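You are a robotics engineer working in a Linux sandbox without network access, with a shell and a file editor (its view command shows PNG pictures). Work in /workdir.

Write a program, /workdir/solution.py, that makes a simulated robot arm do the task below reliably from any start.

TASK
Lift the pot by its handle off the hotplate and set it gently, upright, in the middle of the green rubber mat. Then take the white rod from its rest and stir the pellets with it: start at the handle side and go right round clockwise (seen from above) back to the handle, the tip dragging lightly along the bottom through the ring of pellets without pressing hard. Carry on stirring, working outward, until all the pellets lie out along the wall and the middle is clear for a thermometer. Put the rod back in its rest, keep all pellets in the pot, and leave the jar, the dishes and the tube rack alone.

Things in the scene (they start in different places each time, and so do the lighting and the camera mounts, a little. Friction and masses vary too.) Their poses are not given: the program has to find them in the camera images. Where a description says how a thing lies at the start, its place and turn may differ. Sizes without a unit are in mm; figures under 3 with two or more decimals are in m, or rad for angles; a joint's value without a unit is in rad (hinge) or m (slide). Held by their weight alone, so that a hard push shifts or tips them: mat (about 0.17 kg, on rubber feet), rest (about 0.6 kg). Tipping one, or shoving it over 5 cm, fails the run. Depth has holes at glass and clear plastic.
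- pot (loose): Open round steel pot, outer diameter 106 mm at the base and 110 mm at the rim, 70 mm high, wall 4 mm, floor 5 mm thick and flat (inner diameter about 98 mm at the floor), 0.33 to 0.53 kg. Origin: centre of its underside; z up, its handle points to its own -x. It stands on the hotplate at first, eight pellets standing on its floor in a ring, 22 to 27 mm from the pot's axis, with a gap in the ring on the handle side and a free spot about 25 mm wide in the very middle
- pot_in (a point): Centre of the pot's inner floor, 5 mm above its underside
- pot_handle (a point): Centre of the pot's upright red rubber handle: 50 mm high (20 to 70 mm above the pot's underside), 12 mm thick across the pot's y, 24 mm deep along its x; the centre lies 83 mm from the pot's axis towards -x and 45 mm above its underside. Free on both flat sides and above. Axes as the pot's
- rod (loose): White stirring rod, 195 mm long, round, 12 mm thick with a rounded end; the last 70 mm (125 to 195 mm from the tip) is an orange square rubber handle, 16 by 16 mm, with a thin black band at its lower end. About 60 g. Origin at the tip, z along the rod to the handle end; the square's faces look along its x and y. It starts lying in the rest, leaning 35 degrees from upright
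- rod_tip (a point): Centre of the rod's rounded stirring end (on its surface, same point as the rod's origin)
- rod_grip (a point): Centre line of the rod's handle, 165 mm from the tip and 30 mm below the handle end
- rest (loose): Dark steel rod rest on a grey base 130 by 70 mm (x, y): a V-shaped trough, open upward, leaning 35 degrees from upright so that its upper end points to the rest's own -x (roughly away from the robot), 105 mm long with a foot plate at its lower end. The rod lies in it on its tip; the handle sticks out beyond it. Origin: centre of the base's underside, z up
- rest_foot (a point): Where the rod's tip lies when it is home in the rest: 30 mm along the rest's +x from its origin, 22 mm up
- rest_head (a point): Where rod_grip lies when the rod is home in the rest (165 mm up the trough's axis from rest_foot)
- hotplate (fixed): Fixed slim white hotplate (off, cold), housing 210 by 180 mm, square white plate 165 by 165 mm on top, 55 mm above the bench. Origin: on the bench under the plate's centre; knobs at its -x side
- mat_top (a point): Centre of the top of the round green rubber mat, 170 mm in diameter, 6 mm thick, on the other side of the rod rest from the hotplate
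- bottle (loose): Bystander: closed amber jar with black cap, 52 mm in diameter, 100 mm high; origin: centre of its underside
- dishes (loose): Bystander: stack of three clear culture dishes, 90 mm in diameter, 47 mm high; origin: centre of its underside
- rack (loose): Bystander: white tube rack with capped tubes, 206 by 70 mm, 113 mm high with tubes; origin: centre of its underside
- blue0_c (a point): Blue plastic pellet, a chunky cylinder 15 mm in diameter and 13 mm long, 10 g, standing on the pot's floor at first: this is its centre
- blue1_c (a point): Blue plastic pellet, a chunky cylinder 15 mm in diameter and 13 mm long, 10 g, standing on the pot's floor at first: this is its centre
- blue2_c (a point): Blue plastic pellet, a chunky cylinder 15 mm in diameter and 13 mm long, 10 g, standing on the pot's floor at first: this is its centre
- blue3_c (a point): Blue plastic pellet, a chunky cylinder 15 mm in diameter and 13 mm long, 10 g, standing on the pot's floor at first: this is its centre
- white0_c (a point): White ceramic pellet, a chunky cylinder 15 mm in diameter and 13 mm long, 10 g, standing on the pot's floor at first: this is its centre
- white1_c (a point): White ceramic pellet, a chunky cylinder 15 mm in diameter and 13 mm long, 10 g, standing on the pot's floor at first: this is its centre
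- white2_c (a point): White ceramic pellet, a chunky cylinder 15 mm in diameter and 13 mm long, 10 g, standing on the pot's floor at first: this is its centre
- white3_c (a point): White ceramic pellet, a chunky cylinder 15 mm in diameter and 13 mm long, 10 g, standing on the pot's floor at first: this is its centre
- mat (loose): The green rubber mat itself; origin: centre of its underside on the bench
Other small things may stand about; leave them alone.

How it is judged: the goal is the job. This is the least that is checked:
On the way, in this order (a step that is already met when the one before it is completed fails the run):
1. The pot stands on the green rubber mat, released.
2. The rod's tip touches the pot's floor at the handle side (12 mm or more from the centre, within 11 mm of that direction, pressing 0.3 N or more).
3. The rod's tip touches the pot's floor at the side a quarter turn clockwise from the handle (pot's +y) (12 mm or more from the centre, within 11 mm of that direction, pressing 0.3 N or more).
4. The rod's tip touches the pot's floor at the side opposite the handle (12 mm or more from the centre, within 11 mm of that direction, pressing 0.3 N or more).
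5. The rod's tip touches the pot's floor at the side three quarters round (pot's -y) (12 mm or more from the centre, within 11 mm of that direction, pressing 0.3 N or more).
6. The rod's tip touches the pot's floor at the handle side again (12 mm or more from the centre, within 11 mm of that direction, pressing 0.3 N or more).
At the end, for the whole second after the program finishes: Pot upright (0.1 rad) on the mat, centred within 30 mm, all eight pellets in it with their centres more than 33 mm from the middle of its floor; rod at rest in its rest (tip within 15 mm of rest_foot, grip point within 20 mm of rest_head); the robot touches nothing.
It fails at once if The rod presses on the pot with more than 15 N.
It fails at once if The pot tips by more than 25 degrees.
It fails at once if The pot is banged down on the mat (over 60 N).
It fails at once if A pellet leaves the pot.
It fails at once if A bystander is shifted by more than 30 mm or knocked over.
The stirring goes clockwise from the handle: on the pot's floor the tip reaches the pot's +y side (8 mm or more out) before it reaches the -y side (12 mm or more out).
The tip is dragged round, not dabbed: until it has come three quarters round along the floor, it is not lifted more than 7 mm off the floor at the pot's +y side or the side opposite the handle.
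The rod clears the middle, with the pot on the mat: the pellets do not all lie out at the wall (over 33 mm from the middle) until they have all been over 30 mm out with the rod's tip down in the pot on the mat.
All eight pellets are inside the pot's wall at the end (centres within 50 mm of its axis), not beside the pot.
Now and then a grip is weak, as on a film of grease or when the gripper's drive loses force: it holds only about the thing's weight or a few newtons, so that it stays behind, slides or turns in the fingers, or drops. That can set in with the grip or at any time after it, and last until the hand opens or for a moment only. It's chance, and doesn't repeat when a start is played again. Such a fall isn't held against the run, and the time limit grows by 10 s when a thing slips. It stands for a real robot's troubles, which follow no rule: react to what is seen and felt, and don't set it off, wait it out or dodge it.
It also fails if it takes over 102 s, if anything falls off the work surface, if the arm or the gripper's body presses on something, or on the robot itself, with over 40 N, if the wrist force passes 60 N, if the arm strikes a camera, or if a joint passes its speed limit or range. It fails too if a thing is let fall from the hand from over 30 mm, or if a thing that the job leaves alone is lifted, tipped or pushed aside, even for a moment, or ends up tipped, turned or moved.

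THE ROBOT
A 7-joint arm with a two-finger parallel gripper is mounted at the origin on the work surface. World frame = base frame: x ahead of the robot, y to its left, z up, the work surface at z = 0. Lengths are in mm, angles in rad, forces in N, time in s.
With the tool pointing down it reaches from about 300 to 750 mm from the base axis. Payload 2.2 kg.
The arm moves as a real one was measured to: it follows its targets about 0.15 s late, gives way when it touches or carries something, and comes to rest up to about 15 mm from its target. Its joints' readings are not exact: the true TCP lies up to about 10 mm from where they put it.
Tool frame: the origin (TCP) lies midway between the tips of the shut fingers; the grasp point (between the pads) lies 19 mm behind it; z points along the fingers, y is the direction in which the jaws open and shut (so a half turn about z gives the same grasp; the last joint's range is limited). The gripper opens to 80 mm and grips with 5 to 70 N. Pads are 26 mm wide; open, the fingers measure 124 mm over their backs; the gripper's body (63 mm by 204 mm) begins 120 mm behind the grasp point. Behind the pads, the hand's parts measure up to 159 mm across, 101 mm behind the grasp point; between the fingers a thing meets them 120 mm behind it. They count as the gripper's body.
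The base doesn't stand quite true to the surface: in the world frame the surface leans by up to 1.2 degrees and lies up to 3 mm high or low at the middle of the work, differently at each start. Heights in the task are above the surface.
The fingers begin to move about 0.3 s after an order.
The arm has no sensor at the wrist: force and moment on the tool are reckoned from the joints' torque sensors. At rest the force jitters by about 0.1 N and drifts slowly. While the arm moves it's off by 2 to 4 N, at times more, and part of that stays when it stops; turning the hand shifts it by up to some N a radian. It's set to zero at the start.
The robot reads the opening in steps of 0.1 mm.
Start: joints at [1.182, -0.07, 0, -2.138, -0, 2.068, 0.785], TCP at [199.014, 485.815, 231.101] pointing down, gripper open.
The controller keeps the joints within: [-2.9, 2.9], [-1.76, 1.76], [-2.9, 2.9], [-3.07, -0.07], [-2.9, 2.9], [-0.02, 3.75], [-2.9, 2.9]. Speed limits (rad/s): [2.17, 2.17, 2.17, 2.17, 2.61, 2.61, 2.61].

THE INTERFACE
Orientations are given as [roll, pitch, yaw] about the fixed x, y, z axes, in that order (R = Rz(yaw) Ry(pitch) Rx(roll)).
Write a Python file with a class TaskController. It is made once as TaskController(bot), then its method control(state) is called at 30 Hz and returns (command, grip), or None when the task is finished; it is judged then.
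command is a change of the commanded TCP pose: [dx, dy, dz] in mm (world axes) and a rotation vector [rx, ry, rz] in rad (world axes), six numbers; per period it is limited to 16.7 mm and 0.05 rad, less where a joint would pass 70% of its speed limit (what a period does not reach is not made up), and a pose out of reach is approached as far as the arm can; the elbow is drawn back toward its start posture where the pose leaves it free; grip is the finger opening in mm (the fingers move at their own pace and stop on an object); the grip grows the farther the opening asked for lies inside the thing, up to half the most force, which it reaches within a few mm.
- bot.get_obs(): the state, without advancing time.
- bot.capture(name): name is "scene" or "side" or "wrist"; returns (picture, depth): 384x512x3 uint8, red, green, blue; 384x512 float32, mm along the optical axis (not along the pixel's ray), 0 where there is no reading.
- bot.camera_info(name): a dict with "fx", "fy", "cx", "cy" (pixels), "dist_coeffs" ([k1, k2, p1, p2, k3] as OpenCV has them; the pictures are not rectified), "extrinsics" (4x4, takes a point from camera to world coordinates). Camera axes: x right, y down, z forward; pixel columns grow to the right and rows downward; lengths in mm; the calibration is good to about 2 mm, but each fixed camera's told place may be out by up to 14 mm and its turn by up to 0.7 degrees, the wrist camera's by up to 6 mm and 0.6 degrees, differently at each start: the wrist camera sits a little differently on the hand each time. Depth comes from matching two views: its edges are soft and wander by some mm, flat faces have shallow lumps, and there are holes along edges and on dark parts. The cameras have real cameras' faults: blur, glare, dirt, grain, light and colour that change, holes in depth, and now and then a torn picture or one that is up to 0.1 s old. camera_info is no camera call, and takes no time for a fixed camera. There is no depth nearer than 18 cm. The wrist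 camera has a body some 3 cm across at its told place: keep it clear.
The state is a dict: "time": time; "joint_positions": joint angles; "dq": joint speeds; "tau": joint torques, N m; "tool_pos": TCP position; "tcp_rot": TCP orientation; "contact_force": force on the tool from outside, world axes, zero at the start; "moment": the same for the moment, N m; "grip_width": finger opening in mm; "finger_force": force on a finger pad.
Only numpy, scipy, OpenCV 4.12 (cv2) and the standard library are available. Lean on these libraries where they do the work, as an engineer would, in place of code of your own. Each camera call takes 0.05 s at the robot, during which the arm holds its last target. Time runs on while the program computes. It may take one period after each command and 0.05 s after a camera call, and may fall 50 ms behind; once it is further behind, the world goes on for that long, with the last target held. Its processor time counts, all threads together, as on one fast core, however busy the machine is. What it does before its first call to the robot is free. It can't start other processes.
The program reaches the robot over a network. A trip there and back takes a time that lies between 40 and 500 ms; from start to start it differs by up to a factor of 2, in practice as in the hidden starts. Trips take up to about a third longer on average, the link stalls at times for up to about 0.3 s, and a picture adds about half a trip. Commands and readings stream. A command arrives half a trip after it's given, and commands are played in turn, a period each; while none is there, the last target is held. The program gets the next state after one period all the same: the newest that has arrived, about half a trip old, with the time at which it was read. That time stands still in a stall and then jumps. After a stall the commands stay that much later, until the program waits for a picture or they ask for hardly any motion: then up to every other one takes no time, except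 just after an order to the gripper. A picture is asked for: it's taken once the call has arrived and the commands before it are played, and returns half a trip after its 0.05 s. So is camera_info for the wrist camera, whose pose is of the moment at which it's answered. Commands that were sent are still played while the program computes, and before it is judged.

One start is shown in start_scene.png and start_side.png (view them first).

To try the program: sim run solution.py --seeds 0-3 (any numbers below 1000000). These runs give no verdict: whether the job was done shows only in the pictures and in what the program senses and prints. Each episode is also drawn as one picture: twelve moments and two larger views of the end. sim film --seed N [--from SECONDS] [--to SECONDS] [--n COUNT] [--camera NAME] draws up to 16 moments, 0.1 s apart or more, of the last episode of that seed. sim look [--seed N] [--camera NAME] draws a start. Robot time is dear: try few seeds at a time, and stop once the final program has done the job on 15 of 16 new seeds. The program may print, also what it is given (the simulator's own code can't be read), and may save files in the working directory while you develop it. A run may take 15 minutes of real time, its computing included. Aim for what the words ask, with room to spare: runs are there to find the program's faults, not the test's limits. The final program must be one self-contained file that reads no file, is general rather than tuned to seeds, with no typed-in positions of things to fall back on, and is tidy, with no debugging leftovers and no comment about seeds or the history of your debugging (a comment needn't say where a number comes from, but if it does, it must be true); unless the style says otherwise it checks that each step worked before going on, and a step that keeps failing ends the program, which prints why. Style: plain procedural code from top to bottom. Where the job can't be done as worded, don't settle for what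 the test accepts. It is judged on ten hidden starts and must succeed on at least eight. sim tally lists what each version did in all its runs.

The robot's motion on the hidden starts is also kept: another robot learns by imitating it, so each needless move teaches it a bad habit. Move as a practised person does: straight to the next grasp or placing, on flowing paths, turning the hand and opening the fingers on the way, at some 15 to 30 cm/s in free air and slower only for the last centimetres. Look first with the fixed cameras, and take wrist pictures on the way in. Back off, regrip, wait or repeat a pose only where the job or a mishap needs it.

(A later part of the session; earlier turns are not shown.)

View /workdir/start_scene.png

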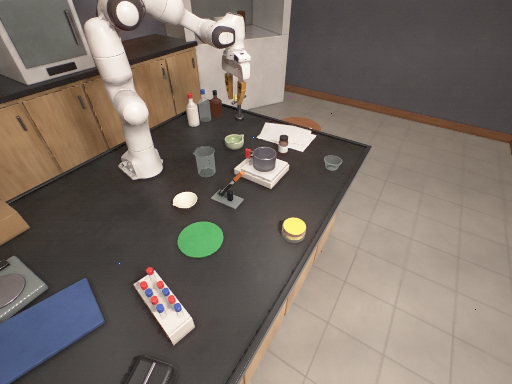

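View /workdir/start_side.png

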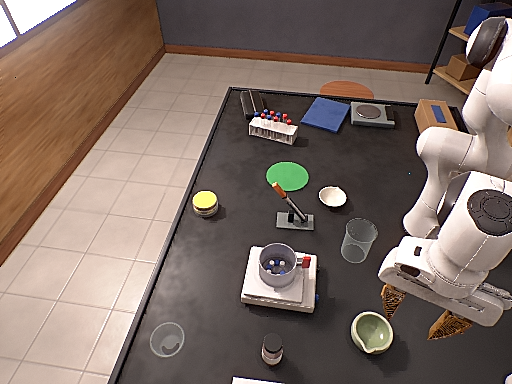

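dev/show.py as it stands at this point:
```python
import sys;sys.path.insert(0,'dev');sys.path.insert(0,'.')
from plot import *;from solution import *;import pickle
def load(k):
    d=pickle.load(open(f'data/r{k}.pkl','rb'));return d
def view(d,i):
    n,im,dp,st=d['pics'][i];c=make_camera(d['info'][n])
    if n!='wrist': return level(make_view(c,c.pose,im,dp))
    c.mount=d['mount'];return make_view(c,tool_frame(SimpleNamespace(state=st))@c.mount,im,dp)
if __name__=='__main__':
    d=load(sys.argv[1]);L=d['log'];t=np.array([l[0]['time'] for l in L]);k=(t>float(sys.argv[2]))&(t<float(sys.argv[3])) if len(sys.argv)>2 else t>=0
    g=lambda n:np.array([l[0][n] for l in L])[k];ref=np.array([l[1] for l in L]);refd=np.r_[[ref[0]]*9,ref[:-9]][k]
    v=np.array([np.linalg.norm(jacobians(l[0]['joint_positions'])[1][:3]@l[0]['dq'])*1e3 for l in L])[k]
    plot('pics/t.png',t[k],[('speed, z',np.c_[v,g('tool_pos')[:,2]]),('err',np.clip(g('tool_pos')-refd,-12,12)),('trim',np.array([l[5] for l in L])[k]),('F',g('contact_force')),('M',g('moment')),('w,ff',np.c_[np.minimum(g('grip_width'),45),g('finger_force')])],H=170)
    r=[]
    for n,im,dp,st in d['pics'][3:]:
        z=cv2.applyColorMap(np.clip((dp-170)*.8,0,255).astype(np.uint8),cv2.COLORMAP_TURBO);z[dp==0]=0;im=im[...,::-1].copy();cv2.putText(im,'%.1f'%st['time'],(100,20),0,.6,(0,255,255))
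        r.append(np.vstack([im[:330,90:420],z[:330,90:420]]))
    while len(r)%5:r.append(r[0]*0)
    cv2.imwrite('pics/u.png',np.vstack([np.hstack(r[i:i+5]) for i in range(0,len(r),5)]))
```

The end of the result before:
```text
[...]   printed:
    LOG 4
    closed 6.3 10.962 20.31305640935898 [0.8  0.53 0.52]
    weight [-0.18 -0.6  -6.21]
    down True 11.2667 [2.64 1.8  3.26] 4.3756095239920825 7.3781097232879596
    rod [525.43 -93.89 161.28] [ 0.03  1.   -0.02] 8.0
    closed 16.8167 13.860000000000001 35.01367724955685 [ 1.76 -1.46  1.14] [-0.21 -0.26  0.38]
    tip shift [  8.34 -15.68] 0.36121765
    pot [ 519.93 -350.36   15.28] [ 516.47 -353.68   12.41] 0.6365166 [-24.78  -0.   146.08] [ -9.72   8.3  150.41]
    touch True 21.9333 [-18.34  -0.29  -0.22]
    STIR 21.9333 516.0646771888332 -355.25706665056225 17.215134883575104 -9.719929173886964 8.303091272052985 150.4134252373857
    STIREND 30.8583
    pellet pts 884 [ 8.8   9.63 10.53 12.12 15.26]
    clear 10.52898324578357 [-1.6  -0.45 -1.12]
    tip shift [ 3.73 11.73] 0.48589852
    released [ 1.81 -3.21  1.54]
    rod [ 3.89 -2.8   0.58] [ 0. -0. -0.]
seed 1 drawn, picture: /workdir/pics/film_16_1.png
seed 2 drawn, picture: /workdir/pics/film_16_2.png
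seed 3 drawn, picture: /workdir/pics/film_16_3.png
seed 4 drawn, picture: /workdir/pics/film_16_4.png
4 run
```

```bash
cd /workdir; cat > dev/stirs.py <<'E'
import sys;sys.path.insert(0,'dev')
from show import *
rows=[]
for k in sys.argv[1:]:
    d=load(k);r=[]
    for n,im,dp,st in d['pics'][3:]:
      if st['grip_width']<20:
        z=cv2.applyColorMap(np.clip((dp-300)*1.3,0,255).astype(np.uint8),cv2.COLORMAP_TURBO);z[dp==0]=0
        r+=[im[100:280,170:350,::-1],z[100:280,170:350]]
    rows.append(np.hstack((r+[r[0]*0]*4)[:4]))
cv2.imwrite('pics/v.png',cv2.resize(np.vstack(rows),None,fx=2.2,fy=2.2,interpolation=cv2.INTER_CUBIC))
E
python3 dev/stirs.py 2 1 3 4; python3 dev/show.py 1
```

View /workdir/pics/v.png

View /workdir/pics/t.png

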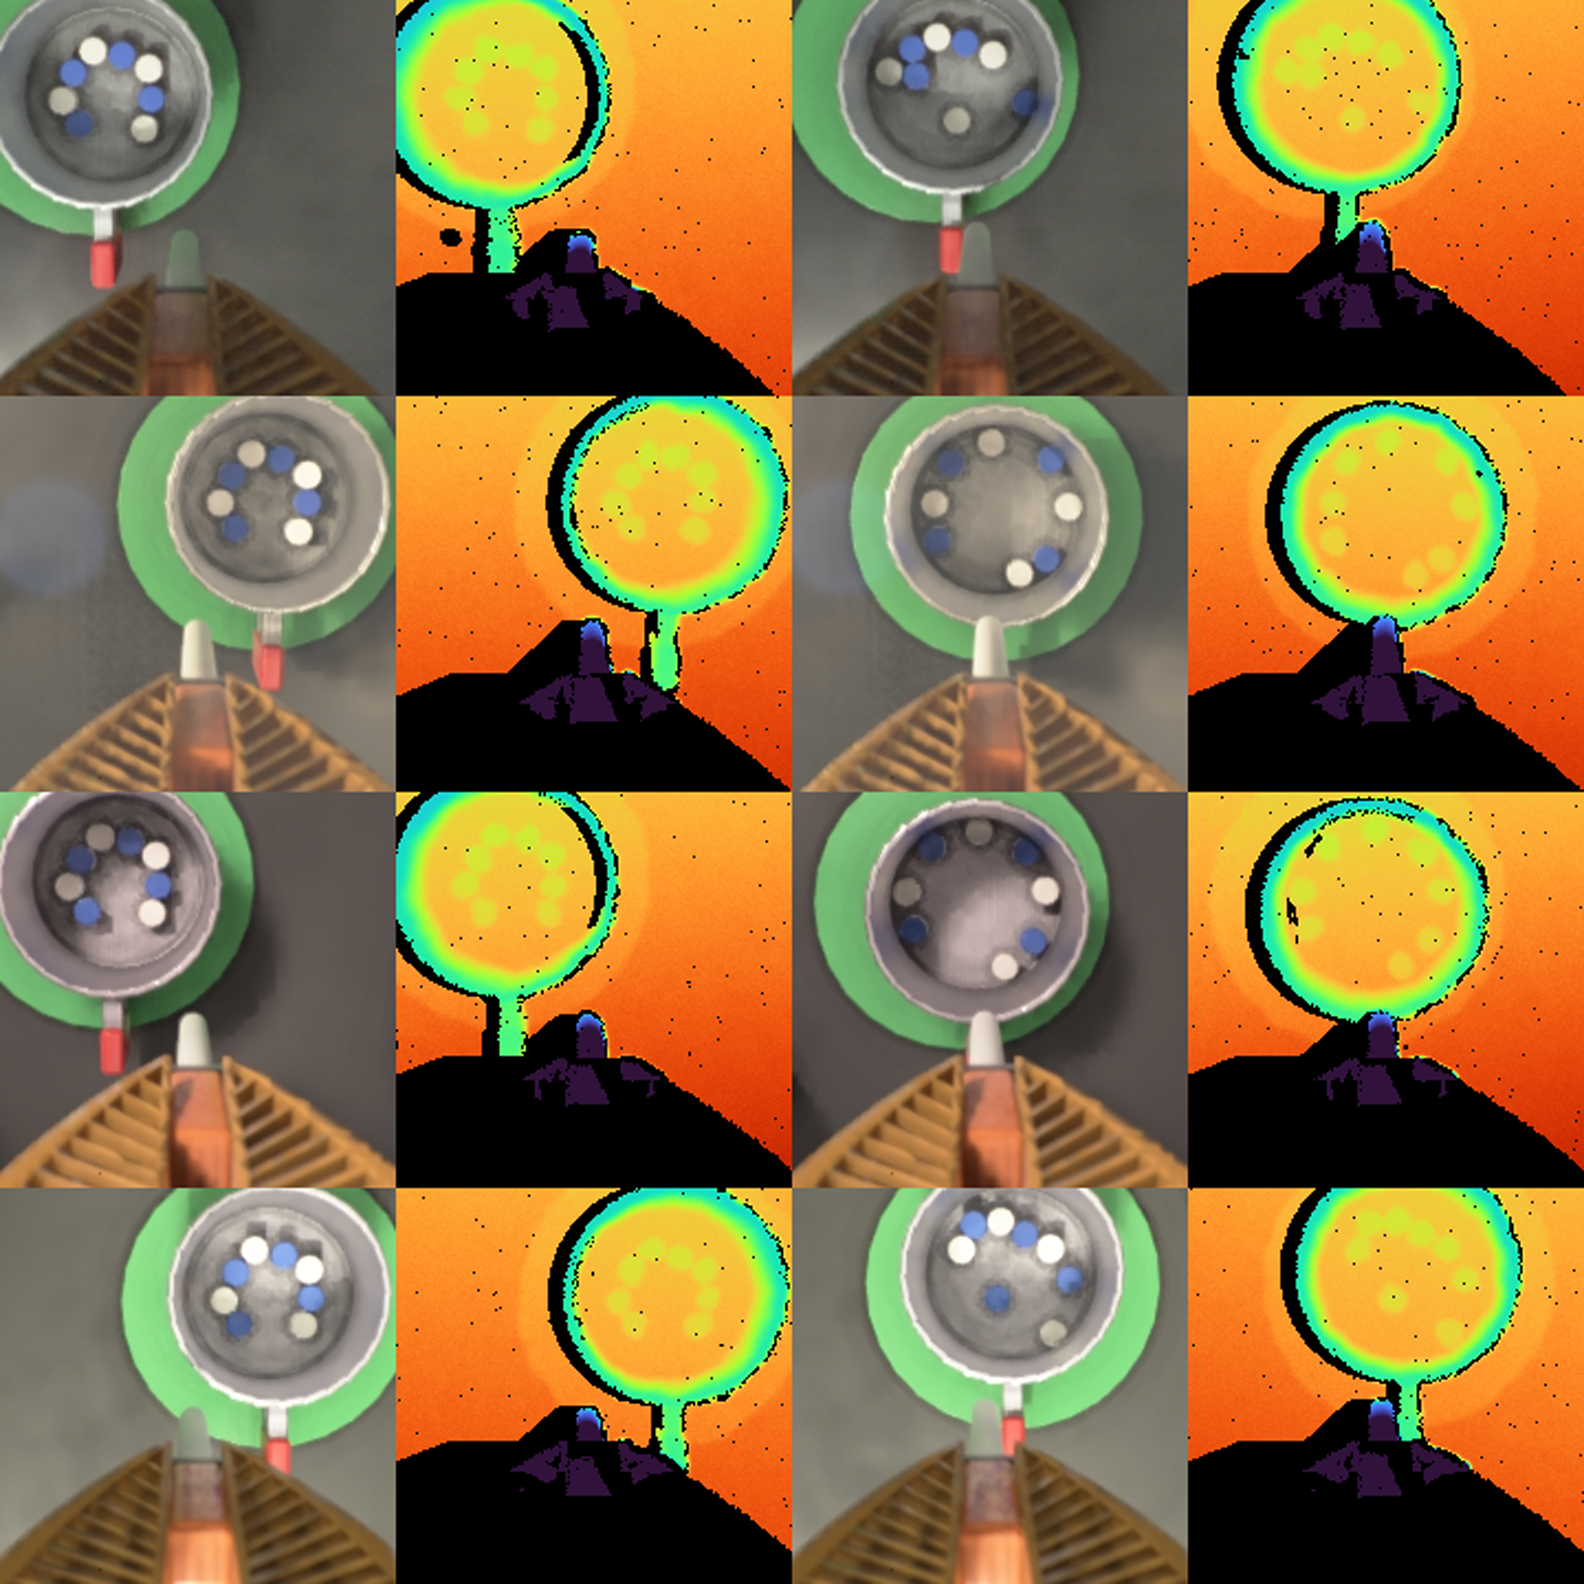

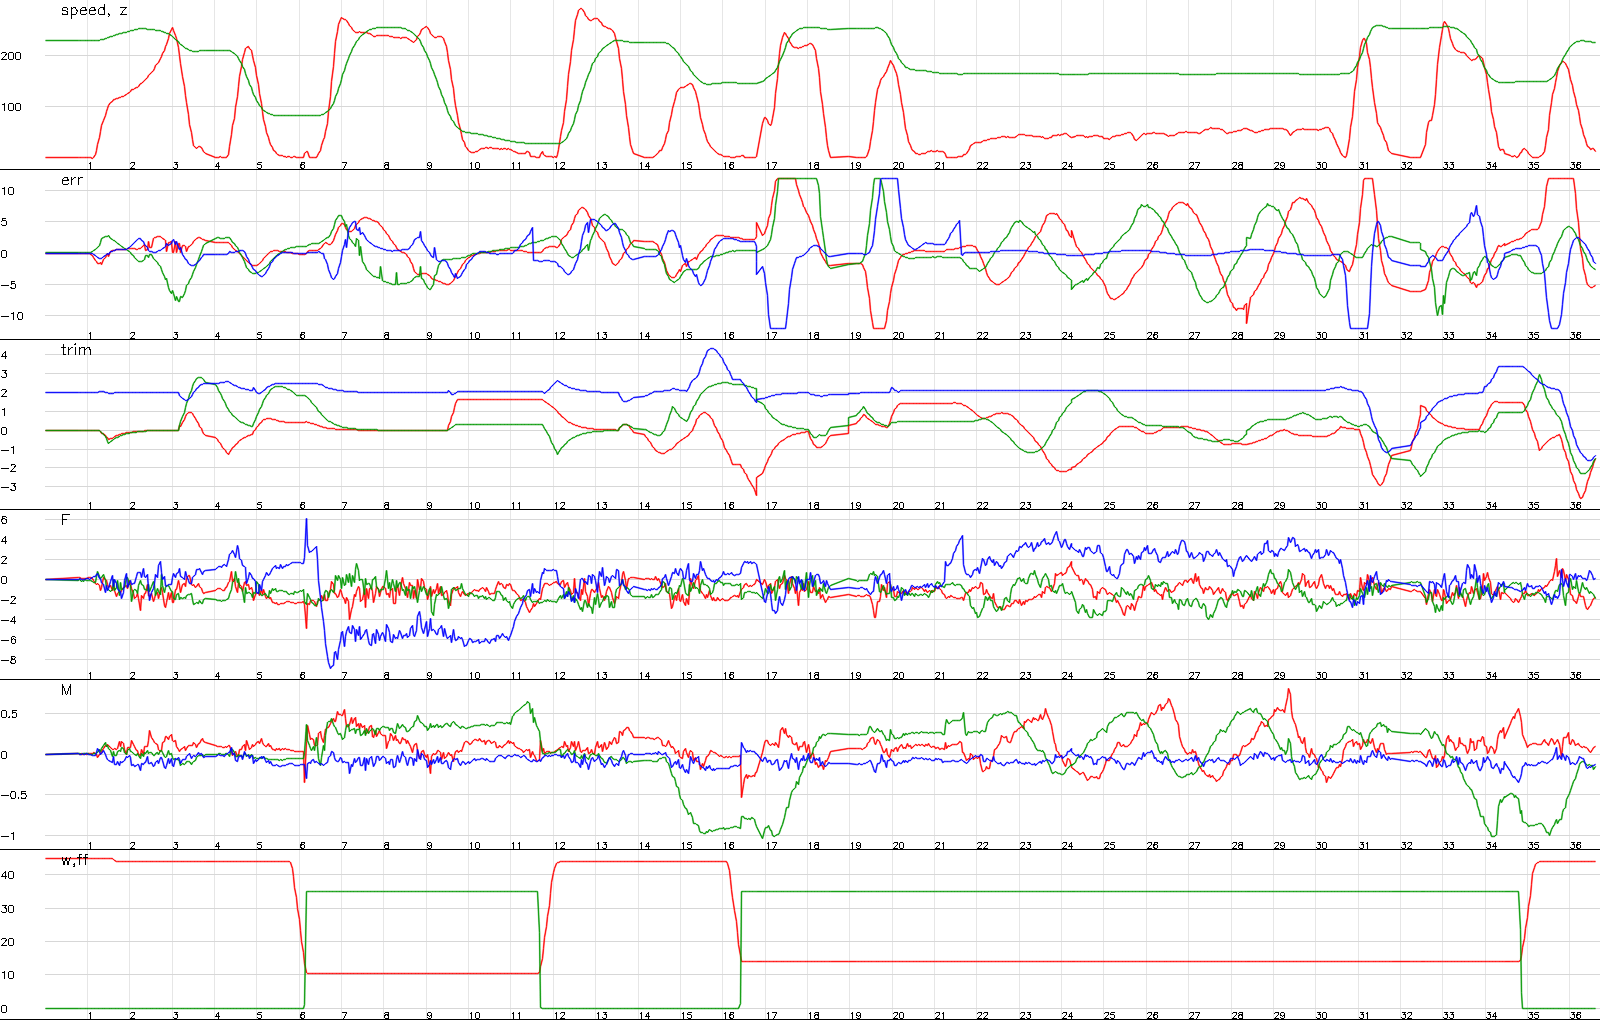

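```bash
cd /workdir; cat > dev/i.py <<'E'
import sys;sys.path.insert(0,'dev')
from show import *
np.set_printoptions(precision=1,suppress=True,linewidth=170)
def matfit(v,c0):
    a=np.linspace(0,2*np.pi,120);u=np.c_[np.cos(a),np.sin(a),0*a];P=v.picture+6;g=(P[...,1]-np.maximum(P[...,0],P[...,2]))/P.sum(2)
    def sc(c):
        f=lambda r:(lambda X:sample(g,project(v.camera,v.pose,np.c_[X[:,:2],X[:,:2]@v.plane[:2]+v.plane[2]+5])))(np.r_[c,0]+r*u)
        return -(f(82)-f(88)).clip(0).mean()
    return np.r_[brute(sc,[slice(x-20,x+20,2) for x in c0[:2]]),0]
ims=[]
for k in range(5):
    d=load(k);V=[view(d,0),view(d,1)];idx=[i for i,p in enumerate(d['pics']) if p[3]['grip_width']<20 and p[3]['tool_pos'][2]>230]
    pw=find_pot(view(d,3),55).at;v=view(d,idx[0]);p2=pot_floor(v,find_pot(v,6));mw=matfit(v,p2)
    print(k,'pot-mat',(p2-mw)[:2],'| mat err',[(find_mat(x).at-mw)[:2] for x in V],[(matfit(x,find_mat(x).at)-mw)[:2] for x in V],'pot err',[(find_pot(x,55).at-pw)[:2] for x in V])
    for i in idx:
        n,im,dp,st=d['pics'][i];c=view(d,i).camera;P=(c.rays*dp[...,None])[dp>0]@c.mount[:3,:3].T+c.mount[:3,3]
        S=P[(P[:,2]>35)&(P[:,2]<150)&(abs(P[:,1])<16)&(abs(P[:,0])<70)]
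        def res(x):
            t=np.array([x[0],x[1],146]);b=np.array([0,0,-19]);return np.linalg.norm(np.cross(S-b,unit(t-b)),axis=1)-6.5
        r=least_squares(res,[-35,0],loss='soft_l1');print('    ',len(S),r.x,np.std(r.fun).round(1))
        o=np.full((330,330,3),255,np.uint8)
        for p in S: o[int(p[2]*2),int(140+p[0]*2)]=0;o[int(p[2]*2),int(250+p[1]*2)]=0
        z=cv2.resize(im[170:250,215:295,::-1],(330,330),interpolation=cv2.INTER_CUBIC);t=np.r_[r.x,146];u=project(c,c.mount,t-6*unit(t+[0,0,19]))[0]
        cv2.circle(z,tuple(((u+.5-[215,170])*330/80).astype(int)),25,(0,0,255));ims.append(np.vstack([o,z]))
cv2.imwrite('pics/t.png',np.vstack([np.hstack(ims[:5]),np.hstack(ims[5:])]))
E
python3 dev/i.py
```

View /workdir/pics/t.png

```text
0 pot-mat [ 4.7 -5.3] | mat err [array([-15.3,  16. ]), array([-23.3,  12. ])] [array([-15. ,  27.6]), array([-18.3,  13.8])] pot err [array([-15.6,   5.9]), array([-24. ,  34.8])]
     42 [-31.7  -1.3] 1.6
     22 [-33.6  -2.9] 1.4
1 pot-mat [5.1 1. ] | mat err [array([ 9.3, 27.6]), array([-10.7,  19.6])] [array([ 5.8, 35.4]), array([-9.1, 17.3])] pot err [array([10., 15.]), array([-18.2,  23.2])]
     262 [-28.4  -0.5] 1.2
     291 [-26.7   0.2] 1.1
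2 pot-mat [ -3.9 -12.9] | mat err [array([-17.7,  -4.9]), array([-9.7, -4.9])] [array([-15.2,   0.9]), array([-7.2, -6.1])] pot err [array([-11.8,   7.4]), array([0.8, 5.2])]
     192 [-31.7  -0.1] 0.7
     252 [-27.7  -1. ] 0.8
3 pot-mat [ 2.1 -8.1] | mat err [array([-9.8, -4.2]), array([-9.8, -8.2])] [array([-11.9,   3.5]), array([-10.8, -14. ])] pot err [array([-9.8,  1.6]), array([-2.8,  0.1])]
     217 [-28.2  -1. ] 0.9
     234 [-27.   -0.8] 1.0
4 pot-mat [5.4 1.3] | mat err [array([-0.6,  8.6]), array([-20.6,  20.6])] [array([ 1.3, 26.3]), array([-16.4,  17.9])] pot err [array([-6.6,  5.1]), array([-28.3,  17.5])]
     143 [-30.9  -2.8] 0.9
     201 [-27.3  -1.4] 0.6
```

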